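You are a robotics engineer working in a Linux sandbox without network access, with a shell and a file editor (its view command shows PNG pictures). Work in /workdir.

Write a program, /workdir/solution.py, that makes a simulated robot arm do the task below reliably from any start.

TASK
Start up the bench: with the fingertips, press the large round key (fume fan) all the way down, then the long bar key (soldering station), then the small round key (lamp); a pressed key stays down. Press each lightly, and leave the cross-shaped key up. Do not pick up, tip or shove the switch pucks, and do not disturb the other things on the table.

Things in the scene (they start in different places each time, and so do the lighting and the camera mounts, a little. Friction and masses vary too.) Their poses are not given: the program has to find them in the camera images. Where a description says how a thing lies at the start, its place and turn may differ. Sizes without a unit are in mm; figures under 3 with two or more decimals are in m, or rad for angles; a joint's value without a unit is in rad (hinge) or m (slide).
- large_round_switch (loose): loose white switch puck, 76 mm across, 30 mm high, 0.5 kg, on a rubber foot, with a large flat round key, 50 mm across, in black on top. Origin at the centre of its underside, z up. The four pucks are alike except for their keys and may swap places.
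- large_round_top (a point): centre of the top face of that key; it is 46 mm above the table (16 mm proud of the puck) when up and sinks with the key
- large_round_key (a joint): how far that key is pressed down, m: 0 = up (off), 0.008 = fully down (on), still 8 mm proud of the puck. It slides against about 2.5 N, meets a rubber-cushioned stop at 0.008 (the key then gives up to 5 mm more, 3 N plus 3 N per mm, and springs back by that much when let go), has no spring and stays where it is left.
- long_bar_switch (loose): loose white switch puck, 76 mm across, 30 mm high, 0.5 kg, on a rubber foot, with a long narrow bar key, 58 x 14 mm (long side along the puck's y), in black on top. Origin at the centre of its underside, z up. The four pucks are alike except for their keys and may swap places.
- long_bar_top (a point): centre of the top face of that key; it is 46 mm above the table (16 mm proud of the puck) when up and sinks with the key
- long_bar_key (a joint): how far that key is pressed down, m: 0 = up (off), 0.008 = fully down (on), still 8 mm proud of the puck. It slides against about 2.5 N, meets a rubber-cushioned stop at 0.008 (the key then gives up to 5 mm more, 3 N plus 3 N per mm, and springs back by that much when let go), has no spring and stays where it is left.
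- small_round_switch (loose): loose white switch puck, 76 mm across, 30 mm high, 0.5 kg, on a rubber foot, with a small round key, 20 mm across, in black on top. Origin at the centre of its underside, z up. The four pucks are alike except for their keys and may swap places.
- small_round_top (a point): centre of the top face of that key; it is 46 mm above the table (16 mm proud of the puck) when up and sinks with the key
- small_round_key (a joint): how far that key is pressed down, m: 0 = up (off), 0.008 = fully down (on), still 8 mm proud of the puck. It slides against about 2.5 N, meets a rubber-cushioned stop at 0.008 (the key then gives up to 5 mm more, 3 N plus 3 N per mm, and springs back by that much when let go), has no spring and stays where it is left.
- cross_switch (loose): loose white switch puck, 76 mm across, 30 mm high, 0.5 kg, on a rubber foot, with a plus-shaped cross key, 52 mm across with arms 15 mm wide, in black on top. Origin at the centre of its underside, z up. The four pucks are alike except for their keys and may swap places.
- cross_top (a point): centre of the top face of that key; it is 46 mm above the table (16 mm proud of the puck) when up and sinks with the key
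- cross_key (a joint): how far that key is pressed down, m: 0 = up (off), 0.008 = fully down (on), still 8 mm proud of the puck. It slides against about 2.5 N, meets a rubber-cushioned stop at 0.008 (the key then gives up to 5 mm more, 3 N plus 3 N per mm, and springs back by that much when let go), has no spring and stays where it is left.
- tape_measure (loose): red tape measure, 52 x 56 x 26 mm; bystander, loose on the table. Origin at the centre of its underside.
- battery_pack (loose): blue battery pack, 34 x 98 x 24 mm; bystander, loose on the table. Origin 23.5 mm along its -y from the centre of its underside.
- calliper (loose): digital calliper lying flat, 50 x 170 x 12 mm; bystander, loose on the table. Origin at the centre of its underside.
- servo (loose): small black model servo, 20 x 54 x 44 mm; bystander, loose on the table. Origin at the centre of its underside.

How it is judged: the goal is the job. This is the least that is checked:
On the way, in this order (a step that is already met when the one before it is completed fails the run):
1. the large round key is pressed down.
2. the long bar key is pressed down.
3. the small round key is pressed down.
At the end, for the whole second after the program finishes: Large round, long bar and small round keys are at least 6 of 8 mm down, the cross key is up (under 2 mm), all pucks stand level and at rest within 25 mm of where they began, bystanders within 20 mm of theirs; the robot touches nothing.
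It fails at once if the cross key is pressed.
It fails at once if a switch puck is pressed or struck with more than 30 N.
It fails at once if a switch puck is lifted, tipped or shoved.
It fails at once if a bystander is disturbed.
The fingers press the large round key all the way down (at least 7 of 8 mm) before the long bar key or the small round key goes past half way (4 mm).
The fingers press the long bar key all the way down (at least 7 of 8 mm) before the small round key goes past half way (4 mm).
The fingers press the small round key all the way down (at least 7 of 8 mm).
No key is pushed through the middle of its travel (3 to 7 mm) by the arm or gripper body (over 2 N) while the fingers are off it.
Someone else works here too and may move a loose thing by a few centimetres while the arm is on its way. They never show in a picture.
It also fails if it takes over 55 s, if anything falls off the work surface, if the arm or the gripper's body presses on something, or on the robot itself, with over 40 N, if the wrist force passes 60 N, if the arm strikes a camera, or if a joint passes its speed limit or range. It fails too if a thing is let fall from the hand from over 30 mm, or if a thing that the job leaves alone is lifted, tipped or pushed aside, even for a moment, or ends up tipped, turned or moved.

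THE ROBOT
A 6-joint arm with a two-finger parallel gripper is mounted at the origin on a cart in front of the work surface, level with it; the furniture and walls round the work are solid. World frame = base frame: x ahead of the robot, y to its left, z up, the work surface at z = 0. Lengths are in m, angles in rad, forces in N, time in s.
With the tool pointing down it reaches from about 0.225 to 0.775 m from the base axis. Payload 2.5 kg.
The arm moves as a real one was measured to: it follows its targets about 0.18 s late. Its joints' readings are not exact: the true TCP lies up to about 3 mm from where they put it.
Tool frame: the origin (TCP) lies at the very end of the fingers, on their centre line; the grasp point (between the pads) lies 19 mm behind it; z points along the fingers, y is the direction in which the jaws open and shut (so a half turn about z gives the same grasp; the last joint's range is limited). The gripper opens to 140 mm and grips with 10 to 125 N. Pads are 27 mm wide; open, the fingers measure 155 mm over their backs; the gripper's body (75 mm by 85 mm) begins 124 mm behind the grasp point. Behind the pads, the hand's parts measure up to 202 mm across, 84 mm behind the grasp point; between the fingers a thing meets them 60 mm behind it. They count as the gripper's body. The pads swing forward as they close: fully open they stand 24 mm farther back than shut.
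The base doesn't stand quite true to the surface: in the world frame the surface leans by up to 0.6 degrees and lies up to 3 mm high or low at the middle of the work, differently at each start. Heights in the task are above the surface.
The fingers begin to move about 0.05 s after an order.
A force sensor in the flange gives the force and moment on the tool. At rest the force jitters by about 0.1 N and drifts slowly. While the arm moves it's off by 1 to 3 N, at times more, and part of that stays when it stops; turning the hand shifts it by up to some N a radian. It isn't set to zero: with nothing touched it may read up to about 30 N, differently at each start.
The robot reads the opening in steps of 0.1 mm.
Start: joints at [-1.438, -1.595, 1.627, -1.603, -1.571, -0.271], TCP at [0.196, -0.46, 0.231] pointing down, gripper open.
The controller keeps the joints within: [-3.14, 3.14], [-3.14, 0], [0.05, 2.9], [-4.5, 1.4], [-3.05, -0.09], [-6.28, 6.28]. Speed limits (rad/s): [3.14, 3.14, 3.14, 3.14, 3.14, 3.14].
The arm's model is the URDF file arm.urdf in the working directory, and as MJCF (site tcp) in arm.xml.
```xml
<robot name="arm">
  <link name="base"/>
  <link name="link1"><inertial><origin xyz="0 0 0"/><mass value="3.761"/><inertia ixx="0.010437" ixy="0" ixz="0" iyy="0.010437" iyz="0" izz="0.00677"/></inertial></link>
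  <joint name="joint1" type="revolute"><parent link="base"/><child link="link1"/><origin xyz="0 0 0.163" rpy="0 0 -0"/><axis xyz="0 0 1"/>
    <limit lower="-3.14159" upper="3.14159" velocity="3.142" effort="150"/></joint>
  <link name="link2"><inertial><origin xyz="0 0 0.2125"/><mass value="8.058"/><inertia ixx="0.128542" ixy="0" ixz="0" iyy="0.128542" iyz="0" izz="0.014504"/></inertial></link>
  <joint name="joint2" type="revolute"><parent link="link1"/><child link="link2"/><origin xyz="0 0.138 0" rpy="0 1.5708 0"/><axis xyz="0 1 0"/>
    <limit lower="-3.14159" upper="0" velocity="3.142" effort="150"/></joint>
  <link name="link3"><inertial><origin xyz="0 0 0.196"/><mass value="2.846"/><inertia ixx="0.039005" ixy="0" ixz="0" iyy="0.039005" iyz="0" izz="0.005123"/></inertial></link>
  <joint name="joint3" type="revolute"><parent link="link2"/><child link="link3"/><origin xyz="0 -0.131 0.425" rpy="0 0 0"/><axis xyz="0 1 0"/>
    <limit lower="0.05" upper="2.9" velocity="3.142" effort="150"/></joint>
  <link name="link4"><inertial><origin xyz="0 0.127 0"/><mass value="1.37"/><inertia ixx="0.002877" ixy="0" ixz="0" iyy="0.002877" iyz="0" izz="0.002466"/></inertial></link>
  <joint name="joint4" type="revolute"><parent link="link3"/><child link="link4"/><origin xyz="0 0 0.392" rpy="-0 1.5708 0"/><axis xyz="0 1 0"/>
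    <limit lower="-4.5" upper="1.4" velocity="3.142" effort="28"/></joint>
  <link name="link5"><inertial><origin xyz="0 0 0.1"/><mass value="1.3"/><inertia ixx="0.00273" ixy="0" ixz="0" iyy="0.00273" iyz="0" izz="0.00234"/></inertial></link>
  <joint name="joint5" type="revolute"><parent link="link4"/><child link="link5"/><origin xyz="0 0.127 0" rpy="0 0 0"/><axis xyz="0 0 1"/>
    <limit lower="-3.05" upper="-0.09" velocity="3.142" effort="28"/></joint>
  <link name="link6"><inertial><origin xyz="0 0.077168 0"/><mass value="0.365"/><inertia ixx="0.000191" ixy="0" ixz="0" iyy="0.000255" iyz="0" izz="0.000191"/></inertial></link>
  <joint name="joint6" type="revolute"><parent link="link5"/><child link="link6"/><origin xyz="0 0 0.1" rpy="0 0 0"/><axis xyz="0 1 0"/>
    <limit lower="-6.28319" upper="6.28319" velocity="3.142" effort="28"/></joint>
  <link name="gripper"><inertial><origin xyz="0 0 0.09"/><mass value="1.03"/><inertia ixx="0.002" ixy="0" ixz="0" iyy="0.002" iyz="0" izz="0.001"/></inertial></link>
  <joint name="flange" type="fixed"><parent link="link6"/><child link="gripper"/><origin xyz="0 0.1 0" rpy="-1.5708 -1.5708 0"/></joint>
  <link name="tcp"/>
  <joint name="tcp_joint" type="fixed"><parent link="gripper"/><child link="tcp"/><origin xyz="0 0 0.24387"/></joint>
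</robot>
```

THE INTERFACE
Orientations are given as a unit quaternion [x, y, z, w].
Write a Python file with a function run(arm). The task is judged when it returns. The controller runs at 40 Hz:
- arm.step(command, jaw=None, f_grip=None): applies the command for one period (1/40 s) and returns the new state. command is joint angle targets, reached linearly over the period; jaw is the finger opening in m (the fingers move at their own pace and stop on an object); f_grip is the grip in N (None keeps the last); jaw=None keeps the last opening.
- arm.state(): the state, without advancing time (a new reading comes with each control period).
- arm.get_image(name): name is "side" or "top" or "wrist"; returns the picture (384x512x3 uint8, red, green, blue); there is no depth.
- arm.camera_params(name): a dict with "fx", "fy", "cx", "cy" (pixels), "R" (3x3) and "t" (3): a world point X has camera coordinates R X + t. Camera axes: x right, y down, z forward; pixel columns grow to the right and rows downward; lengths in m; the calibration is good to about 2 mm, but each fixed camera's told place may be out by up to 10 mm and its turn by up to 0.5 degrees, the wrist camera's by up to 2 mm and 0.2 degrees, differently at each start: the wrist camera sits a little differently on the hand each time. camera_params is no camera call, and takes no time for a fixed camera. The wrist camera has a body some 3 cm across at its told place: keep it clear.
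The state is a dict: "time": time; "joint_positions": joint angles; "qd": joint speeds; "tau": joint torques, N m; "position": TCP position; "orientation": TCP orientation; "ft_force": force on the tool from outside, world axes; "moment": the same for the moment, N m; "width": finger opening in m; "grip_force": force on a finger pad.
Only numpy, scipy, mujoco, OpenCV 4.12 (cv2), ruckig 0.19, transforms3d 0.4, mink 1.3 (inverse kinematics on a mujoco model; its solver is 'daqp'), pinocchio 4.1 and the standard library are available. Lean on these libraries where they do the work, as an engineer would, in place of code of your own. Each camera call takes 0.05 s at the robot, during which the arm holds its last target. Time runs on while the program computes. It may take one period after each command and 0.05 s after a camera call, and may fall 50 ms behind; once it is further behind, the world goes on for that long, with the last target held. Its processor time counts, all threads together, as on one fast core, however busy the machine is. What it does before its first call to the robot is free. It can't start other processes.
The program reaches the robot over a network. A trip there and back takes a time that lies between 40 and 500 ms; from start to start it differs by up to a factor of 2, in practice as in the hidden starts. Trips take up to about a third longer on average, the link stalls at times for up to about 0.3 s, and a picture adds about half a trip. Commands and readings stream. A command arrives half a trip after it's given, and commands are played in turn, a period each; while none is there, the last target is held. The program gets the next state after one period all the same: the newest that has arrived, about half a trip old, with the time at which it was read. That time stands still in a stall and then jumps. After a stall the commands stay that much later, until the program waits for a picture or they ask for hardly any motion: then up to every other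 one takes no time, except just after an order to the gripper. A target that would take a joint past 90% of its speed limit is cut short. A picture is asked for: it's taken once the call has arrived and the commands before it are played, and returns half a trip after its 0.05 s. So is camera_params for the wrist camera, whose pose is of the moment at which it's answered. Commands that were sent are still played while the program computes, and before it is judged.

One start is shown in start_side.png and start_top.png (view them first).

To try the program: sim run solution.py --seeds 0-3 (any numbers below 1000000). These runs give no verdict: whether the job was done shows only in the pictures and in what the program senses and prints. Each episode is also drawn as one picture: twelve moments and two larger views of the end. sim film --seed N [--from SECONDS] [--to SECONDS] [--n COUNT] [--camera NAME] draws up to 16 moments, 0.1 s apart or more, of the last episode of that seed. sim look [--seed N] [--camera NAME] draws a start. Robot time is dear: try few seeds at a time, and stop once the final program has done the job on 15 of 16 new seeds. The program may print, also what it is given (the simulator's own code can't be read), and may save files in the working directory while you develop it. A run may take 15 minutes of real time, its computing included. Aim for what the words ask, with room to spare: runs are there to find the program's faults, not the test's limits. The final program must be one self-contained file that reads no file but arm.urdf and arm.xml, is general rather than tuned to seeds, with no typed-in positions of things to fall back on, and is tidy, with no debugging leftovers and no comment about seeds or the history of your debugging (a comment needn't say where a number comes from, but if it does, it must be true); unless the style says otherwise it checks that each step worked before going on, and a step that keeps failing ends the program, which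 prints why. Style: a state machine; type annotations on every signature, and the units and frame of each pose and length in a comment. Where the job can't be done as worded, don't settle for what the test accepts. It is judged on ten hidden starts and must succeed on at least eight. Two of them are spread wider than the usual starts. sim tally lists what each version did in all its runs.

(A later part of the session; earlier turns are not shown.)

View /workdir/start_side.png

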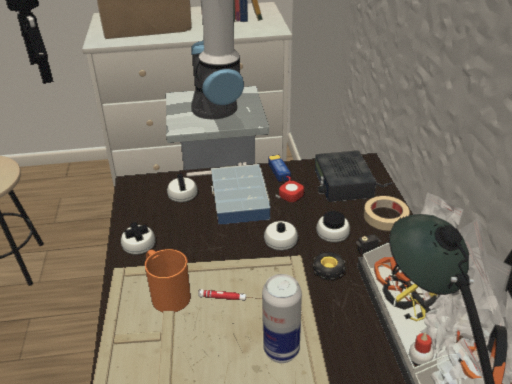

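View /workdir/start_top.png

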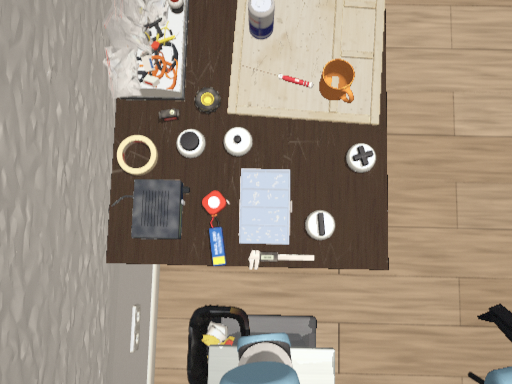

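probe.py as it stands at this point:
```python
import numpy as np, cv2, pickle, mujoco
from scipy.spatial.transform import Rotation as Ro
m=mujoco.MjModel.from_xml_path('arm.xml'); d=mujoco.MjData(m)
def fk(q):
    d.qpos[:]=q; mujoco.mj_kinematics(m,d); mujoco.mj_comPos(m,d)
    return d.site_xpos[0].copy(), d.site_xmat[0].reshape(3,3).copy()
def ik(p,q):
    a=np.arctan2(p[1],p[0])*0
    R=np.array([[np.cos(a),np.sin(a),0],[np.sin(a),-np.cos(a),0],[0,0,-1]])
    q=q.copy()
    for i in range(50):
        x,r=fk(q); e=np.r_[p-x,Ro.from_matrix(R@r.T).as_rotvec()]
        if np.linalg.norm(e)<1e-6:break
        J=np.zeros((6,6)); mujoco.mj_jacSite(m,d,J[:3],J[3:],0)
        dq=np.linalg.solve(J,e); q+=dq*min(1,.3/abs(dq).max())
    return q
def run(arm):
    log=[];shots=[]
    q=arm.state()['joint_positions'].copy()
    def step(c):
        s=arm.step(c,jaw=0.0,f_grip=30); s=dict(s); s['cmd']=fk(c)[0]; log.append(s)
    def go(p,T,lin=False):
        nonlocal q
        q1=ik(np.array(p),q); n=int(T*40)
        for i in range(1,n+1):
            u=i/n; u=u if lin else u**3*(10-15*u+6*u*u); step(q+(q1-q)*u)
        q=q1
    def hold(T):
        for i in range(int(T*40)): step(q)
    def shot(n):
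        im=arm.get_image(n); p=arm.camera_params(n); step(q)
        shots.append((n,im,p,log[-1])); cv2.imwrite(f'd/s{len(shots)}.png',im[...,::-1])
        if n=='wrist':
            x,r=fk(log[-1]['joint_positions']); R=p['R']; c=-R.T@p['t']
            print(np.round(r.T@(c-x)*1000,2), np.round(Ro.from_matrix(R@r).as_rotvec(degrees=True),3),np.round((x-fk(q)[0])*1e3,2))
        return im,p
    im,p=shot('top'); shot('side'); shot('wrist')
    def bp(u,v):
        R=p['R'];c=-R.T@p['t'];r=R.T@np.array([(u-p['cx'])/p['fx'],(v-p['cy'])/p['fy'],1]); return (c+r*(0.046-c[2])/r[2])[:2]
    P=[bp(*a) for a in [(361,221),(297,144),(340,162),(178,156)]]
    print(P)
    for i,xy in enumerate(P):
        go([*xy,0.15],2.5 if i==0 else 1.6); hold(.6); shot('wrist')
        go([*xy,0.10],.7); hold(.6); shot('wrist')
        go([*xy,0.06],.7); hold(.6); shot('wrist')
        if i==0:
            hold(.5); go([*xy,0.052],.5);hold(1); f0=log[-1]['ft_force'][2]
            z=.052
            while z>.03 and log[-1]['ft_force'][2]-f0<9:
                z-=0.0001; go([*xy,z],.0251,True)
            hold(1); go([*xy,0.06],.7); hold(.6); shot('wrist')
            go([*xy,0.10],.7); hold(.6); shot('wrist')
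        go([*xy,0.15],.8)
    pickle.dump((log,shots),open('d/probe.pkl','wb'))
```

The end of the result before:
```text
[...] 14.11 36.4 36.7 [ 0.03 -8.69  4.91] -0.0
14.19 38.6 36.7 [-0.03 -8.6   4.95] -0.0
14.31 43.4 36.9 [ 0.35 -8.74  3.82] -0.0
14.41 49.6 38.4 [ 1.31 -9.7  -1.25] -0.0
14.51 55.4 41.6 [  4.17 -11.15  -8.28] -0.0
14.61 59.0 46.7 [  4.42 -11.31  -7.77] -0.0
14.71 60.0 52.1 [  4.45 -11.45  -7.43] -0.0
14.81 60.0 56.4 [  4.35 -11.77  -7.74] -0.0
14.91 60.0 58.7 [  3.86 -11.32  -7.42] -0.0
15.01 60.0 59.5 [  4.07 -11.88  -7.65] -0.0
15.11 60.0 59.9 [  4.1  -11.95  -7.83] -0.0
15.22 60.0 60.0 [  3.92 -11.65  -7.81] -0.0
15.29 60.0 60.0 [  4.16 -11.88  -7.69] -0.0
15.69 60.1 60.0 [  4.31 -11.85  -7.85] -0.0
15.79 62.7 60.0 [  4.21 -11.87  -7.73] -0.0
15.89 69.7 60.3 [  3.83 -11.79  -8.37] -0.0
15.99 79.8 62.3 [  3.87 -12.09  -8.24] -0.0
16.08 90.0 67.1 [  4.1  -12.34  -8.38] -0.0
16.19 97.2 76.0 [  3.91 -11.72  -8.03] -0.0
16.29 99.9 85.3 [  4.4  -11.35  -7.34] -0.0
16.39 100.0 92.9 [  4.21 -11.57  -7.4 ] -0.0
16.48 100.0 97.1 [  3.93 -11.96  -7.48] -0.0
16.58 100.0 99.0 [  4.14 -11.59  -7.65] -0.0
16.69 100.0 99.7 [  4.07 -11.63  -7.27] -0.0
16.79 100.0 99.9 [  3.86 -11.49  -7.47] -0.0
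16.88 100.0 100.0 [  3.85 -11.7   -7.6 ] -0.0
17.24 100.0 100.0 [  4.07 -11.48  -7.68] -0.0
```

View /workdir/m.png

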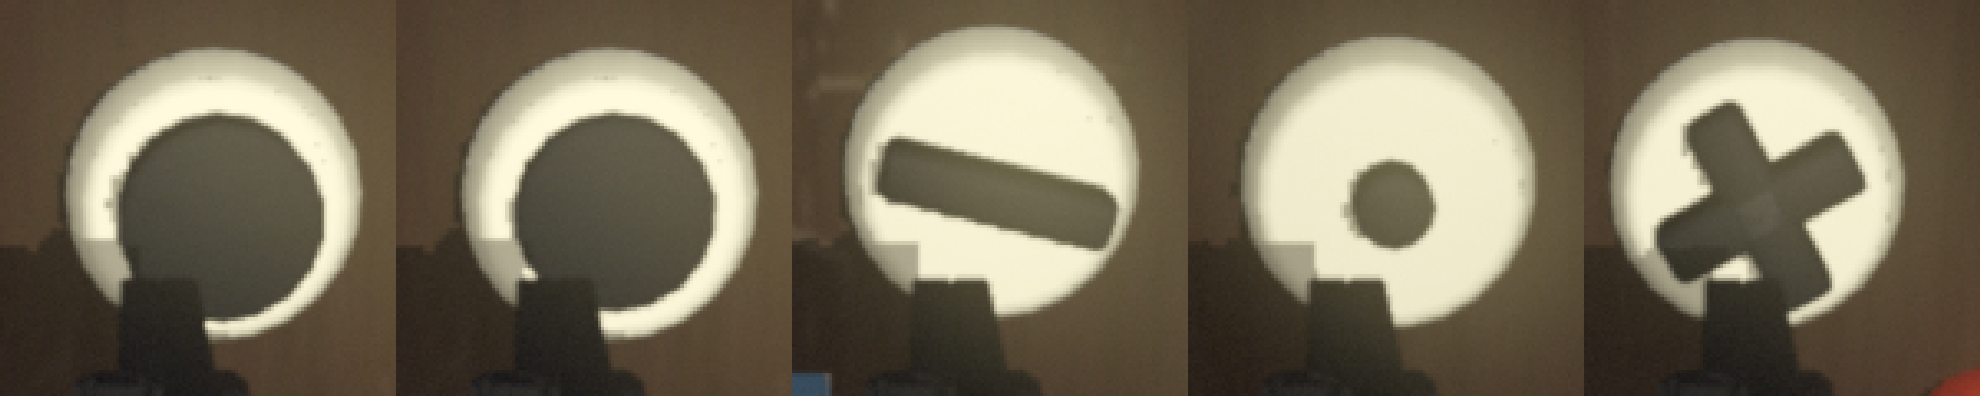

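```bash
cd /workdir; cat > solution.py <<'E'
"""Start up the bench: press the large round, the long bar and the small round key.

The top camera finds the pucks. For each key the wrist camera then aims the shut
fingertips, the force sensor feels for the key's cushioned stop, and another wrist
picture confirms that the key stayed down.

Lengths are in m, angles in rad, forces in N and times in s. Positions are in the
world (base) frame unless a comment names another frame.
"""
from dataclasses import dataclass, replace
from enum import Enum, auto
from typing import Any, Callable, Optional

import cv2
import mink
import mujoco
import numpy as np
import ruckig
from scipy.optimize import least_squares
from scipy.spatial.transform import Rotation


class Key(Enum):
    LARGE_ROUND = "large round"
    LONG_BAR = "long bar"
    SMALL_ROUND = "small round"
    CROSS = "cross"


PRESS_ORDER = (Key.LARGE_ROUND, Key.LONG_BAR, Key.SMALL_ROUND)

# Puck geometry: m, heights above the work surface.
PUCK_RADIUS = 0.038
PUCK_TOP = 0.030
PUCK_FACE_RADIUS = 0.032  # the flat part of the top, inside the rounded shoulder
PUCK_WALL = (0.004, 0.012, 0.020)  # heights at which the puck has its full radius
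KEY_TOP = 0.046
KEY_TRAVEL = 0.008

# Vision.
SEARCH_AREA = ((0.20, 0.80), (-0.55, 0.55))  # m, world x and y ranges in reach
SEARCH_CELL = 0.0025  # m on the work surface per cell of the search map
FIT_RADIUS = 0.046  # m round a puck's centre that is compared with the model
MIN_MATCH = 0.75  # share of the picture's variance that the model must explain
MIN_CONTRAST = 35.0  # grey levels between the white puck and its key or the bench
# Boxes that cover the shut hand: (half x, half y, z from, z to), m, tool frame.
HAND_BOXES = ((0.016, 0.011, -0.07, 0.0), (0.022, 0.022, -0.07, -0.04),
              (0.022, 0.080, -0.13, -0.065))

# Motion: m, world frame; heights are of the TCP.
PERIOD = 1 / 40  # s
LOOK_HEIGHT = 0.105  # also the height of travel between the pucks
LOOK_BACK = 0.045  # m along world -x, so that the fingers do not hide the puck
WIDE_LOOK_HEIGHT = 0.22
HOVER_HEIGHT = KEY_TOP + 0.016
CREEP_HEIGHT = KEY_TOP - 0.002  # the stop cannot be overrun above this height
FLOOR_HEIGHT = KEY_TOP - KEY_TRAVEL - 0.011  # the stop must be felt above this height
TRAVEL_SPEED = 0.45  # m/s
TOUCH_SPEED = 0.02  # m/s
CREEP_SPEED = 0.006  # m/s
CREEP_LEAD = 0.0012  # m that the target may run below the last reported height
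AIM_TOLERANCE = 0.003  # m in the plane of the surface
GRIP = 20.0  # N

# Pressing: N along world z, above the reading at rest.
STOP_FORCE = 5.5
STOP_RISE = 3.0  # growth over the last STOP_SPAN that tells the cushion from friction
STOP_SPAN = 0.002  # m
MAX_FORCE = 12.0
MIN_SEEN_DEPTH = 0.004  # m by which the pictures must show the key sunk

MAX_FAILURES = 4  # for one key
DEADLINE = 52.0  # s


class GiveUp(Exception):
    """The job cannot be finished; the message says why."""


# ------------------------------------------------------------------------ vision

@dataclass
class View:
    """A grey picture and the camera that took it."""
    grey: np.ndarray
    valid: np.ndarray  # False where the hand hides the scene
    intrinsics: np.ndarray  # 3x3, pixels
    rotation: np.ndarray  # 3x3, world axes to camera axes
    centre: np.ndarray  # m, camera position, world frame

    def project(self, points: np.ndarray) -> np.ndarray:
        """Pixels (column, row) of points given in m, world frame."""
        image = (points - self.centre) @ (self.intrinsics @ self.rotation).T
        return image[..., :2] / image[..., 2:]

    def slopes(self, pixels: np.ndarray) -> np.ndarray:
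        """(dx/dz, dy/dz), world frame, of the rays through the pixels."""
        rays = np.c_[pixels, np.ones(len(pixels))] @ np.linalg.inv(self.intrinsics @ self.rotation).T
        return rays[:, :2] / rays[:, 2:]


@dataclass(frozen=True)
class Puck:
    """A puck as seen in one picture."""
    key: Key
    xy: np.ndarray  # m, centre, world frame
    yaw: float = 0.0  # rad about world z
    depth: float = 0.0  # m that the key is pressed down
    lift: float = 0.0  # m, height of the surface under it, world z
    match: float = 0.0  # share of the picture's variance that the model explains


def box_distance(x: np.ndarray, y: np.ndarray, half_x: float, half_y: float) -> np.ndarray:
    """Signed distance to a centred rectangle; all in m, puck frame."""
    return np.maximum(np.abs(x) - half_x, np.abs(y) - half_y)


def key_distance(key: Key, x: np.ndarray, y: np.ndarray) -> np.ndarray:
    """Signed distance to a key's outline, negative inside; all in m, puck frame."""
    if key is Key.LARGE_ROUND:
        return np.sqrt(x * x + y * y) - 0.025
    if key is Key.SMALL_ROUND:
        return np.sqrt(x * x + y * y) - 0.010
    if key is Key.LONG_BAR:
        return box_distance(x, y, 0.007, 0.029)
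    return np.minimum(box_distance(x, y, 0.0075, 0.026), box_distance(x, y, 0.026, 0.0075))


class Patch:
    """The pixels round one place on the surface, to be compared with drawn pucks."""

    def __init__(self, view: View, xy: np.ndarray, stride: int) -> None:
        """xy: m, world frame. stride: every stride-th pixel is used."""
        middle = np.r_[xy, 0.02]
        self.view = view
        self.pixel = float(np.linalg.norm(middle - view.centre) / view.intrinsics[0, 0])  # m
        span = int(1.3 * FIT_RADIUS / self.pixel)
        offsets = np.mgrid[-span:span + 1:stride, -span:span + 1:stride].reshape(2, -1).T
        pixels = offsets + np.round(view.project(middle)).astype(int)
        slopes = view.slopes(pixels)
        hits = view.centre[:2] + slopes * (middle[2] - view.centre[2])
        near = np.linalg.norm(hits - xy, axis=1) < FIT_RADIUS
        keep = near & (pixels >= 0).all(1) & (pixels < view.grey.shape[::-1]).all(1)
        keep[keep] = view.valid[pixels[keep, 1], pixels[keep, 0]]
        self.visible = float(keep.sum() / max(near.sum(), 1))  # share in view
        self.slopes = slopes[keep].T.copy()
        self.grey = view.grey[pixels[keep, 1], pixels[keep, 0]].astype(float)
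        self.edge = 0.4 * stride * self.pixel  # m, softness of drawn outlines

    def cuts(self, puck: Puck, heights: np.ndarray) -> tuple[np.ndarray, np.ndarray]:
        """x and y at which the rays cross the given heights; all in m, puck frame."""
        c, s = np.cos(puck.yaw), np.sin(puck.yaw)
        turn = np.array([[c, s], [-s, c]])
        origin, slopes = turn @ (self.view.centre[:2] - puck.xy), turn @ self.slopes
        drop = heights[:, None] + puck.lift - self.view.centre[2]
        return origin[0] + slopes[0] * drop, origin[1] + slopes[1] * drop

    def cover(self, distance: np.ndarray) -> np.ndarray:
        """How much of each pixel a solid covers, from its signed distances (m) by height."""
        return 0.5 - 0.5 * np.tanh(distance.min(axis=0) / (2 * self.edge))

    def compare(self, puck: Puck) -> tuple[np.ndarray, np.ndarray]:
        """Residuals of the drawn puck, and the greys of bench, shoulder, face and key."""
        x, y = self.cuts(puck, np.array([*PUCK_WALL, PUCK_TOP]))
        radius = np.sqrt(x * x + y * y)
        face = self.cover(radius[-1:] - PUCK_FACE_RADIUS)
        body = np.maximum(self.cover(radius[:-1] - PUCK_RADIUS), face)
        x, y = self.cuts(puck, np.linspace(PUCK_TOP, KEY_TOP - puck.depth, 4))
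        key = self.cover(key_distance(puck.key, x, y))
        parts = np.array([(1 - body) * (1 - key), (body - face) * (1 - key), face * (1 - key), key])
        greys = np.linalg.solve(parts @ parts.T + 1e-6 * np.eye(4), parts @ self.grey)
        return greys @ parts - self.grey, greys

    def match(self, puck: Puck) -> float:
        """Share of the variance explained; 0 unless the puck is light and its key dark."""
        residuals, (bench, _, face, key) = self.compare(puck)
        if face - max(bench, key) < MIN_CONTRAST:
            return 0.0
        return float(1 - residuals.var() / self.grey.var())

    def fit(self, puck: Puck, with_heights: bool) -> Puck:
        """Refine place and turn and, if asked, the key's depth and the surface's height."""
        def varied(p: np.ndarray) -> Puck:
            """p: changes of x, y, turn (as an arc at the rim), depth and lift, in mm."""
            d = np.pad(p, (0, 5 - len(p))) / 1000
            return Puck(puck.key, puck.xy + d[:2], puck.yaw + d[2] / PUCK_RADIUS,
                        puck.depth + d[3], puck.lift + d[4])

        def residuals(p: np.ndarray) -> np.ndarray:
            return np.r_[self.compare(varied(p))[0], p]

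        start = np.zeros(5 if with_heights else 3)
        result = least_squares(residuals, start, x_scale=5.0, ftol=1e-3, max_nfev=12)
        best = varied(result.x)
        return replace(best, match=self.match(best))


def ring_candidates(view: View, count: int) -> list[np.ndarray]:
    """Places (m, world xy) that look most like a light, puck-sized ring on a dark ground."""
    xs, ys = (np.arange(low, high, SEARCH_CELL) for low, high in SEARCH_AREA)
    grid = np.stack(np.meshgrid(xs, ys, [0.02], indexing="ij"), axis=-1)[:, :, 0]
    pixels = view.project(grid).astype(np.float32)
    plan = cv2.remap(view.grey, pixels, None, cv2.INTER_LINEAR).astype(np.float32)
    radius = np.hypot(*np.mgrid[-20:21, -20:21]) * SEARCH_CELL
    inside = (radius > PUCK_RADIUS - 0.010) & (radius < PUCK_RADIUS - 0.001)
    outside = (radius > PUCK_RADIUS + 0.002) & (radius < PUCK_RADIUS + 0.009)
    score = cv2.filter2D(plan, -1, inside / inside.sum() - outside / outside.sum())
    places = []
    for _ in range(count):
        _, peak, _, (column, row) = cv2.minMaxLoc(score)
        if peak < MIN_CONTRAST:
            break
        places.append(grid[row, column, :2])
        cv2.circle(score, (column, row), int(0.05 / SEARCH_CELL), 0, -1)
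    return places


def identify(view: View, xy: np.ndarray, stride: int) -> Optional[Puck]:
    """The puck that best explains the picture at xy (m, world frame), if any does."""
    patch = Patch(view, xy, stride)
    if patch.visible < 0.6:
        return None
    turns = {Key.LARGE_ROUND: [0], Key.SMALL_ROUND: [0],
             Key.LONG_BAR: range(0, 180, 15), Key.CROSS: range(0, 90, 15)}  # degrees
    guesses = [max((Puck(key, xy, np.radians(turn)) for turn in turns[key]), key=patch.match)
               for key in Key]
    best = max((patch.fit(guess, with_heights=False) for guess in guesses), key=lambda p: p.match)
    return best if best.match >= MIN_MATCH else None


def find_pucks(view: View, places: list[np.ndarray], stride: int) -> dict[Key, Puck]:
    """The best-matching puck of each kind among the places (m, world xy)."""
    found = filter(None, (identify(view, xy, stride) for xy in places))
    return {puck.key: puck for puck in sorted(found, key=lambda p: p.match)}


# ------------------------------------------------------------------------- robot

class Robot:
    """Straight-line moves with the tool pointing down, and the cameras.

    A pose is (x, y, z, yaw): the TCP in m, world frame, and the angle in rad from
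    world x to the tool's x axis about world z.
    """

    def __init__(self, arm: Any) -> None:
        self.model = mujoco.MjModel.from_xml_path("arm.xml")
        self.task = mink.FrameTask("tcp", "site", position_cost=1.0, orientation_cost=1.0)
        self.limits = [mink.ConfigurationLimit(self.model)]
        self.arm = arm
        self.state = arm.state()
        self.config = mink.Configuration(self.model, np.array(self.state["joint_positions"]))
        self.jaw = 0.0  # m, ordered opening
        position, axes = self.tool_frame()
        self.pose = np.r_[position, np.arctan2(axes[1, 0], axes[0, 0])]  # last ordered pose
        self.home = self.pose.copy()
        self.cameras = {name: arm.camera_params(name) for name in ("top", "wrist")}
        wrist = self.cameras["wrist"]
        self.mount_rotation = wrist["R"] @ axes  # tool axes to camera axes
        self.mount_centre = axes.T @ (-wrist["R"].T @ wrist["t"] - position)  # m, tool frame

    def tool_frame(self) -> tuple[np.ndarray, np.ndarray]:
        """Ordered TCP position (m) and tool axes (columns), world frame."""
        frame = self.config.get_transform_frame_to_world("tcp", "site")
        return frame.translation(), frame.rotation().as_matrix()

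    def step(self, pose: np.ndarray) -> None:
        """Order the pose for one period."""
        axes = Rotation.from_euler("xz", [np.pi, pose[3]]).as_matrix()
        self.task.set_target(mink.SE3.from_rotation_and_translation(mink.SO3.from_matrix(axes), pose[:3]))
        for _ in range(2):
            speeds = mink.solve_ik(self.config, [self.task], PERIOD, "daqp", damping=1e-8, limits=self.limits)
            self.config.integrate_inplace(speeds, PERIOD)
        if np.linalg.norm(self.tool_frame()[0] - pose[:3]) > 0.002:
            raise GiveUp(f"the point {np.round(pose[:3], 3)} is out of reach")
        self.pose = np.array(pose)
        self.state = self.arm.step(self.config.q, jaw=self.jaw, f_grip=GRIP)

    def line(self, goal: np.ndarray, speed: float) -> list[np.ndarray]:
        """Poses, a period apart, from the last ordered pose to goal. speed: m/s per axis."""
        request = ruckig.InputParameter(4)
        request.current_position, request.target_position = list(self.pose), list(goal)
        request.max_velocity = [speed] * 3 + [1.2]
        request.max_acceleration = [1.2] * 3 + [3.0]
        request.max_jerk = [8.0] * 3 + [20.0]
        request.synchronization = ruckig.Synchronization.Phase
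        path = ruckig.Trajectory(4)
        ruckig.Ruckig(4).calculate(request, path)
        times = np.arange(PERIOD, path.duration, PERIOD)
        return [np.array(path.at_time(t)[0]) for t in times] + [goal]

    def move(self, goal: np.ndarray) -> None:
        """Order a straight move to the pose goal."""
        for pose in self.line(goal, TRAVEL_SPEED):
            self.step(pose)

    def rise(self, height: float) -> None:
        """Move straight up to height (m, world z) if the TCP is lower."""
        if self.pose[2] < height - 1e-4:
            self.move(np.r_[self.pose[:2], height, self.pose[3]])

    def settle(self) -> None:
        """Hold until the arm is seen to have caught up, or must have on a slow link."""
        for _ in range(round(0.7 / PERIOD)):
            self.step(self.pose)
            if np.linalg.norm(self.state["position"] - self.pose[:3]) < 0.0003:
                return

    def resting_force(self) -> float:
        """Mean reading along world z (N) while the arm stands still."""
        readings = []
        for _ in range(8):
            self.step(self.pose)
            readings.append(self.state["ft_force"][2])
        return float(np.mean(readings))

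    def view(self, name: str) -> View:
        """Take a picture with the "top" or the "wrist" camera once the arm is still."""
        self.settle()
        grey = cv2.cvtColor(self.arm.get_image(name), cv2.COLOR_RGB2GRAY)
        c = self.cameras[name]
        intrinsics = np.array([[c["fx"], 0, c["cx"]], [0, c["fy"], c["cy"]], [0, 0, 1]])
        valid = np.ones(grey.shape, bool)
        if name == "top":
            return View(grey, valid, intrinsics, c["R"], -c["R"].T @ c["t"])
        position, axes = self.tool_frame()
        view = View(grey, valid, intrinsics, self.mount_rotation @ axes.T, position + axes @ self.mount_centre)
        hand = np.zeros(grey.shape, np.uint8)
        for hx, hy, *zs in HAND_BOXES:
            corners = np.array([(x, y, z) for x in (-hx, hx) for y in (-hy, hy) for z in zs])
            outline = view.project(position + corners @ axes.T).astype(np.int32)
            cv2.fillConvexPoly(hand, cv2.convexHull(outline), 1)
        return replace(view, valid=hand == 0)


def look_pose(xy: np.ndarray, height: float = LOOK_HEIGHT) -> np.ndarray:
    """Pose from which the wrist camera sees all of a puck at xy (m, world frame)."""
    return np.array([xy[0] - LOOK_BACK, xy[1], height, 0.0])


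# ----------------------------------------------------------------- state machine

class State(Enum):
    SURVEY = auto()  # find the pucks with the top camera
    AIM = auto()  # measure the next puck with the wrist camera
    SEARCH = auto()  # look for it from higher up
    HOVER = auto()  # stand over its key and check that it has not been moved
    PRESS = auto()  # push until the stop is felt
    VERIFY = auto()  # see that the key stayed down
    PARK = auto()
    DONE = auto()


class BenchStartUp:
    """Each state's method does one step, checks it and returns the next state."""

    def __init__(self, robot: Robot) -> None:
        self.robot = robot
        self.pending = list(PRESS_ORDER)
        self.pucks: dict[Key, Puck] = {}  # latest sighting of each
        self.up_depth: Optional[float] = None  # m, the key's apparent depth before any press
        self.felt_stop = False
        self.presses = 0  # of the current key
        self.failures = 0  # for the current key

    @property
    def key(self) -> Key:
        return self.pending[0]

    def run(self) -> None:
        steps: dict[State, Callable[[], State]] = {
            State.SURVEY: self.survey, State.AIM: self.aim, State.SEARCH: self.search,
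            State.HOVER: self.hover, State.PRESS: self.press, State.VERIFY: self.verify,
            State.PARK: self.park}
        state = State.SURVEY
        while state is not State.DONE:
            if self.pending and self.robot.state["time"] > DEADLINE:
                raise GiveUp(f"out of time before {state.name} of the {self.key.value} key")
            state = steps[state]()

    def report(self, text: str) -> None:
        print(f"{self.robot.state['time']:5.1f} s  {self.key.value} key: {text}")

    def retry(self, why: str, state: State) -> State:
        """Count a failed step and go on at state, unless it keeps failing."""
        self.failures += 1
        if self.failures > MAX_FAILURES:
            raise GiveUp(f"{self.key.value} key, after {self.failures} failed steps: {why}")
        self.report(why)
        return state

    def sight(self, height: float) -> Optional[Puck]:
        """Measure the current puck with the TCP at height (m, world z) over its last place."""
        expected = self.pucks[self.key].xy
        self.robot.rise(LOOK_HEIGHT)
        self.robot.move(look_pose(expected, height))
        view = self.robot.view("wrist")
        for xy in sorted(ring_candidates(view, 6), key=lambda p: np.linalg.norm(p - expected)):
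            puck = identify(view, xy, stride=3)
            if puck and puck.key is self.key:
                self.pucks[self.key] = Patch(view, puck.xy, stride=1).fit(puck, with_heights=True)
                return self.pucks[self.key]
        return None

    def survey(self) -> State:
        self.robot.rise(self.robot.home[2])
        self.robot.move(self.robot.home)
        view = self.robot.view("top")
        self.pucks.update(find_pucks(view, ring_candidates(view, 10), stride=1))
        missing = [key.value for key in self.pending if key not in self.pucks]
        if missing:
            return self.retry(f"the top camera does not show: {', '.join(missing)}", State.SURVEY)
        return State.AIM

    def aim(self) -> State:
        puck = self.sight(LOOK_HEIGHT)
        if puck is None:
            return self.retry("not where it was last seen", State.SEARCH)
        if self.up_depth is None:
            self.up_depth = puck.depth
        self.report(f"seen at {np.round(puck.xy, 3)} m, match {puck.match:.2f}")
        return State.HOVER

    def search(self) -> State:
        if self.sight(WIDE_LOOK_HEIGHT) is None:
            return self.retry("not seen from higher up either", State.SURVEY)
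        return State.AIM

    def hover(self) -> State:
        puck = self.pucks[self.key]
        self.robot.move(np.r_[puck.xy, LOOK_HEIGHT - 0.02, 0.0])
        self.robot.move(np.r_[puck.xy, HOVER_HEIGHT, 0.0])
        now = Patch(self.robot.view("wrist"), puck.xy, stride=2).fit(puck, with_heights=False)
        if now.match < MIN_MATCH or np.linalg.norm(now.xy - puck.xy) > AIM_TOLERANCE:
            return self.retry("no longer under the fingertips", State.AIM)
        if self.robot.state["width"] > 0.003:
            return self.retry("the fingers have not shut", State.AIM)
        return State.PRESS

    def press(self) -> State:
        """Push down until the force grows like the cushion's.

        Near the stop the target never leads the last reported height by more than
        CREEP_LEAD, which bounds the force however late the readings come.
        """
        robot = self.robot
        zero = robot.resting_force()
        approach = robot.line(np.r_[robot.pose[:2], CREEP_HEIGHT, 0.0], TOUCH_SPEED)
        needed = STOP_FORCE + 1.5 * min(self.presses, 2)  # a repeated press is a little firmer
        heights, forces = [robot.state["position"][2]], [0.0]  # m, world z; N
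        self.presses += 1
        self.felt_stop = False
        while robot.state["time"] < DEADLINE:
            if approach:
                robot.step(approach.pop(0))
            else:
                z = max(robot.pose[2] - CREEP_SPEED * PERIOD, heights[-1] - CREEP_LEAD)
                robot.step(np.r_[robot.pose[:2], min(z, robot.pose[2]), 0.0])
            heights.append(robot.state["position"][2])
            forces.append(robot.state["ft_force"][2] - zero)
            force = float(np.mean(forces[-3:]))
            earlier = [f for z, f in zip(heights, forces) if z > heights[-1] + STOP_SPAN][-4:]
            self.felt_stop = bool(earlier) and force > needed and force - np.mean(earlier) > STOP_RISE
            if self.felt_stop or force > MAX_FORCE or heights[-1] < FLOOR_HEIGHT:
                break
        self.report(f"pushed to z = {heights[-1]:.4f} m with {forces[-1]:.1f} N")
        robot.rise(LOOK_HEIGHT)
        return State.VERIFY

    def verify(self) -> State:
        puck = self.sight(LOOK_HEIGHT)
        if puck is None:
            return self.retry("lost from view after the press", State.SEARCH)
        sunk = puck.depth - self.up_depth  # m
        if not self.felt_stop:
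            return self.retry("its stop was not felt", State.HOVER)
        if sunk < MIN_SEEN_DEPTH:
            return self.retry(f"seen only {1000 * sunk:.1f} mm down", State.HOVER)
        self.report(f"stop felt, and seen {1000 * sunk:.1f} mm down")
        self.pending.pop(0)
        self.up_depth, self.presses, self.failures = None, 0, 0
        return State.AIM if self.pending else State.PARK

    def park(self) -> State:
        self.robot.jaw = 0.02
        self.robot.rise(LOOK_HEIGHT + 0.03)
        self.robot.settle()
        return State.DONE


def run(arm: Any) -> None:
    robot = Robot(arm)
    try:
        BenchStartUp(robot).run()
        print("Done: the three keys are down.")
    except GiveUp as reason:
        print(f"Stopped: {reason}")
        robot.rise(LOOK_HEIGHT)
        robot.settle()
E
cat > off.py <<'E'
import pickle,time,numpy as np,cv2
from solution import *
log,shots=pickle.load(open('d/probe.pkl','rb'))
def mk(im,c):
    g=cv2.cvtColor(im,cv2.COLOR_RGB2GRAY)
    return View(g,np.ones(g.shape,bool),np.array([[c["fx"], 0, c["cx"]], [0, c["fy"], c["cy"]], [0, 0, 1]]),c['R'],-c['R'].T@c['t'])
import solution; solution.MIN_MATCH=0
out=[]
for n,im,c,s in shots:
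    if n=='side':continue
    v=mk(im,c); t=time.process_time()
    if n=='wrist':
        axes=Rotation.from_quat(s['orientation']).as_matrix();hand=np.zeros(v.grey.shape,np.uint8)
        for hx, hy, *zs in HAND_BOXES:
            corners = np.array([(x, y, z) for x in (-hx, hx) for y in (-hy, hy) for z in zs])
            cv2.fillConvexPoly(hand, cv2.convexHull(v.project(s['position'] + corners @ axes.T).astype(np.int32)), 1)
        v.valid=hand==0; o=im.copy(); o[hand>0,0]+=60; out.append(o)
    print(n,s['position'].round(3))
    for xy in ring_candidates(v,10):
        p=identify(v,xy,1 if n=='top' else 3)
        if p and n=='wrist' and p.match>.7: p=Patch(v,p.xy,1).fit(p,True)
        if p: print('   ',p.key.name,(p.xy*1e3).round(1),'d %.1f lift %.1f m %.3f'%(p.depth*1e3,p.lift*1e3,p.match))
    print('   t',time.process_time()-t)
cv2.imwrite('m.png',np.hstack([out[1],out[8]])[...,::-1])
c=shots[0][2]
for f in ['start_top.png']+[f'pics/look_{i}.png' for i in range(1,7)]:
    v=mk(cv2.imread(f)[...,::-1].copy(),c)
    print(f,[(p.key.name,round(p.match,2)) for p in filter(None,[identify(v,xy,1) for xy in ring_candidates(v,10)])])
E
OMP_NUM_THREADS=1 OPENBLAS_NUM_THREADS=1 python off.py
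```

View /workdir/m.png

```text
top [ 0.196 -0.46   0.231]
    SMALL_ROUND [ 601.3 -176. ] d 0.0 lift 0.0 m 0.968
    LARGE_ROUND [ 449.  -224.7] d 0.0 lift 0.0 m 0.937
    CROSS [625.1 237.6] d 0.0 lift 0.0 m 0.938
    LONG_BAR [651.9 -69.4] d 0.0 lift 0.0 m 0.949
    LARGE_ROUND [441.9  64.5] d 0.0 lift 0.0 m 0.000
    LARGE_ROUND [443.   11.8] d 0.0 lift 0.0 m 0.000
    LARGE_ROUND [558.2  64. ] d 0.0 lift 0.0 m 0.000
    LARGE_ROUND [557.3  11.2] d 0.0 lift 0.0 m 0.000
    LARGE_ROUND [ 765.6 -220.8] d 0.0 lift 0.0 m 0.000
    LARGE_ROUND [784.9 101.1] d 0.0 lift 0.0 m 0.000
   t 0.4728972210000002
wrist [ 0.196 -0.46   0.231]
    LARGE_ROUND [ 459.5 -232.8] d 5.9 lift -0.3 m 0.918
    LARGE_ROUND [ 498.  -502.5] d 0.0 lift 0.0 m 0.000
    LARGE_ROUND [ 462.7 -364.2] d 0.0 lift 0.0 m 0.000
    LARGE_ROUND [ 396.7 -363.8] d 0.0 lift 0.0 m 0.000
   t 0.2939531180000001
wrist [ 0.448 -0.222  0.15 ]
    LARGE_ROUND [ 457.  -235.2] d 3.4 lift -1.9 m 0.958
    LARGE_ROUND [440.7  18.5] d 0.0 lift 0.0 m 0.000
    LARGE_ROUND [500.3  -4.8] d 0.0 lift 0.0 m 0.000
    LARGE_ROUND [563.7   1.8] d 0.0 lift 0.0 m 0.000
    LARGE_ROUND [ 602.1 -405.3] d 0.0 lift 0.0 m 0.000
   t 0.5639627539999998
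wrist [ 0.448 -0.222  0.1  ]
    LARGE_ROUND [ 457.1 -235.4] d 3.6 lift -1.6 m 0.941
    LARGE_ROUND [ 570.1 -373.2] d 0.0 lift 0.0 m 0.000
    LARGE_ROUND [ 604.2 -186.1] d 0.0 lift 0.0 m 0.000
    LARGE_ROUND [4.394e+02 2.000e-01] d 0.0 lift 0.0 m 0.000
    LARGE_ROUND [ 563.3 -329.7] d 0.0 lift 0.0 m 0.000
    LARGE_ROUND [568.6 -63.7] d 0.0 lift 0.0 m 0.000
    LARGE_ROUND [491.2  -3.7] d 0.0 lift 0.0 m 0.000
   t 0.8922188690000001
wrist [ 0.448 -0.222  0.06 ]
    LARGE_ROUND [ 457.  -235.5] d 4.3 lift -1.5 m 0.942
    LARGE_ROUND [428.8 -65.5] d 0.0 lift 0.0 m 0.000
    LARGE_ROUND [ 590.  -345.2] d 0.0 lift 0.0 m 0.000
    LARGE_ROUND [ 597.  -186.9] d 0.0 lift 0.0 m 0.000
    LARGE_ROUND [ 488.8 -348.9] d 0.0 lift 0.0 m 0.000
   t 0.49480766300000045
wrist [ 0.448 -0.222  0.06 ]
    LARGE_ROUND [ 456.9 -235.7] d 12.4 lift -1.9 m 0.947
    LONG_BAR [410.4 -43.1] d 0.0 lift 0.0 m 0.185
    LARGE_ROUND [ 590.1 -345.3] d 0.0 lift 0.0 m 0.000
    LARGE_ROUND [ 597.1 -186.9] d 0.0 lift 0.0 m 0.000
    LARGE_ROUND [ 488.7 -349.2] d 0.0 lift 0.0 m 0.000
   t 0.5546110039999999
wrist [ 0.448 -0.222  0.1  ]
    LARGE_ROUND [ 457.  -235.5] d 11.4 lift -2.1 m 0.946
    LARGE_ROUND [ 595.5 -370.5] d 0.0 lift 0.0 m 0.000
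    LARGE_ROUND [ 603.9 -186.4] d 0.0 lift 0.0 m 0.000
    LARGE_ROUND [4.393e+02 2.000e-01] d 0.0 lift 0.0 m 0.000
    LARGE_ROUND [ 563.5 -329.7] d 0.0 lift 0.0 m 0.000
    LARGE_ROUND [568.6 -63.7] d 0.0 lift 0.0 m 0.000
    LARGE_ROUND [491.2  -3.7] d 0.0 lift 0.0 m 0.000
   t 0.6826748810000005
wrist [ 0.646 -0.068  0.15 ]
    LONG_BAR [661.2 -77.9] d 2.9 lift -3.9 m 0.968
    SMALL_ROUND [ 610.5 -186.6] d 4.3 lift -2.2 m 0.939
    LARGE_ROUND [788.9  94. ] d 0.0 lift 0.0 m 0.000
    LARGE_ROUND [ 776.9 -241.8] d 0.0 lift 0.0 m 0.000
   t 0.2883341289999999
wrist [ 0.646 -0.068  0.1  ]
    LONG_BAR [661.2 -77.9] d 2.8 lift -3.4 m 0.950
    LARGE_ROUND [ 774.9 -218.7] d 0.0 lift 0.0 m 0.000
    LARGE_ROUND [788.6  93.3] d 0.0 lift 0.0 m 0.000
   t 0.18578657599999993
wrist [ 0.646 -0.068  0.06 ]
    LONG_BAR [661.4 -77.8] d 3.5 lift -2.2 m 0.947
    LARGE_ROUND [ 768.4 -192.4] d 0.0 lift 0.0 m 0.000
    LARGE_ROUND [782.2  76. ] d 0.0 lift 0.0 m 0.000
    LARGE_ROUND [779.4 -92.1] d 0.0 lift 0.0 m 0.000
    LARGE_ROUND [ 777.2 -147.3] d 0.0 lift 0.0 m 0.000
    LARGE_ROUND [780.8 -41.2] d 0.0 lift 0.0 m 0.000
    LARGE_ROUND [783.3  17.5] d 0.0 lift 0.0 m 0.000
   t 0.7360931140000009
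wrist [ 0.598 -0.175  0.15 ]
    SMALL_ROUND [ 610.2 -185.5] d 3.7 lift -3.9 m 0.976
    LONG_BAR [660.7 -76.1] d -0.4 lift -6.5 m 0.975
    LARGE_ROUND [555.7  58.8] d 0.0 lift 0.0 m 0.000
    LARGE_ROUND [ 732.8 -360.2] d 0.0 lift 0.0 m 0.000
    LARGE_ROUND [559.7  15.6] d 0.0 lift 0.0 m 0.000
    LARGE_ROUND [735.1  32.5] d 0.0 lift 0.0 m 0.000
    LARGE_ROUND [ 765.2 -229.8] d 0.0 lift 0.0 m 0.000
   t 0.49891443400000046
wrist [ 0.598 -0.175  0.1  ]
    LONG_BAR [660.8 -76.1] d 1.4 lift -5.4 m 0.975
    SMALL_ROUND [ 610.2 -185.6] d 3.0 lift -4.0 m 0.955
    LARGE_ROUND [557.3  25.2] d 0.0 lift 0.0 m 0.000
    LARGE_ROUND [ 723.3 -327.6] d 0.0 lift 0.0 m 0.000
    LONG_BAR [ 723.2 -233.7] d 0.0 lift 0.0 m 0.129
    LARGE_ROUND [7.102e+02 3.000e-01] d 0.0 lift 0.0 m 0.000
   t 0.4424788900000003
wrist [ 0.598 -0.175  0.06 ]
    LONG_BAR [660.8 -76.1] d 2.8 lift -4.3 m 0.976
    SMALL_ROUND [ 610.3 -185.6] d 4.2 lift -2.6 m 0.954
    LARGE_ROUND [556.   15.6] d 0.0 lift 0.0 m 0.000
    LARGE_ROUND [ 714.1 -300. ] d 0.0 lift 0.0 m 0.000
    LARGE_ROUND [ 609.3 -309.8] d 0.0 lift 0.0 m 0.000
    LARGE_ROUND [ 649.6 -309.2] d 0.0 lift 0.0 m 0.000
   t 0.5346636129999993
wrist [0.621 0.234 0.15 ]
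    CROSS [632.4 231. ] d 2.7 lift -4.6 m 0.959
    LARGE_ROUND [784.3  51.3] d 0.0 lift 0.0 m 0.000
    LARGE_ROUND [759.9 440.7] d 0.0 lift 0.0 m 0.000
    LARGE_ROUND [786.5  95.2] d 0.0 lift 0.0 m 0.000
    LARGE_ROUND [598.6 456.2] d 0.0 lift 0.0 m 0.000
   t 0.35341727700000014
wrist [0.621 0.234 0.1  ]
    CROSS [632.4 231. ] d 1.6 lift -3.8 m 0.947
    LONG_BAR [745.   84.5] d 0.0 lift 0.0 m 0.071
    LARGE_ROUND [660.9 424.1] d 0.0 lift 0.0 m 0.000
    LARGE_ROUND [604.4 444.5] d 0.0 lift 0.0 m 0.000
   t 0.2656639639999998
wrist [0.621 0.234 0.06 ]
    CROSS [632.4 230.9] d 2.8 lift -3.2 m 0.958
    LONG_BAR [740.7 109.6] d 0.0 lift 0.0 m 0.208
   t 0.16232148599999974
start_top.png [('SMALL_ROUND', 0.96), ('LONG_BAR', 0.95), ('CROSS', 0.91), ('LARGE_ROUND', 0.91), ('LARGE_ROUND', 0.0), ('LARGE_ROUND', 0.0), ('LARGE_ROUND', 0.0), ('LONG_BAR', 0.24), ('LARGE_ROUND', 0.0), ('LARGE_ROUND', 0.0)]
pics/look_1.png [('SMALL_ROUND', 0.97), ('LARGE_ROUND', 0.94), ('CROSS', 0.94), ('LONG_BAR', 0.95), ('LARGE_ROUND', 0.0), ('LARGE_ROUND', 0.0), ('LARGE_ROUND', 0.0), ('LARGE_ROUND', 0.0), ('LARGE_ROUND', 0.0), ('LARGE_ROUND', 0.0)]
pics/look_2.png [('CROSS', 0.9), ('SMALL_ROUND', 0.93), ('LARGE_ROUND', 0.87), ('LONG_BAR', 0.92), ('LARGE_ROUND', 0.0), ('LARGE_ROUND', 0.0), ('LARGE_ROUND', 0.0), ('LARGE_ROUND', 0.0), ('LARGE_ROUND', 0.0), ('LARGE_ROUND', 0.0)]
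pics/look_3.png [('SMALL_ROUND', 0.97), ('CROSS', 0.94), ('LONG_BAR', 0.95), ('LARGE_ROUND', 0.93), ('LARGE_ROUND', 0.0), ('LARGE_ROUND', 0.0), ('LARGE_ROUND', 0.0), ('LARGE_ROUND', 0.0), ('LARGE_ROUND', 0.0), ('LARGE_ROUND', 0.0)]
pics/look_4.png [('SMALL_ROUND', 0.97), ('LARGE_ROUND', 0.95), ('CROSS', 0.93), ('LONG_BAR', 0.95), ('CROSS', 0.18), ('LARGE_ROUND', 0.0), ('LARGE_ROUND', 0.0), ('LARGE_ROUND', 0.0), ('LARGE_ROUND', 0.0), ('LARGE_ROUND', 0.0)]
pics/look_5.png [('SMALL_ROUND', 0.95), ('LARGE_ROUND', 0.88), ('CROSS', 0.9), ('LONG_BAR', 0.92), ('LARGE_ROUND', 0.0), ('LARGE_ROUND', 0.0), ('LARGE_ROUND', 0.0), ('LARGE_ROUND', 0.0), ('LARGE_ROUND', 0.0), ('LARGE_ROUND', 0.0)]
pics/look_6.png [('SMALL_ROUND', 0.96), ('CROSS', 0.94), ('LARGE_ROUND', 0.93), ('LONG_BAR', 0.95), ('LONG_BAR', 0.24), ('LARGE_ROUND', 0.0), ('LARGE_ROUND', 0.0), ('LARGE_ROUND', 0.0), ('LARGE_ROUND', 0.0), ('LARGE_ROUND', 0.0)]
```

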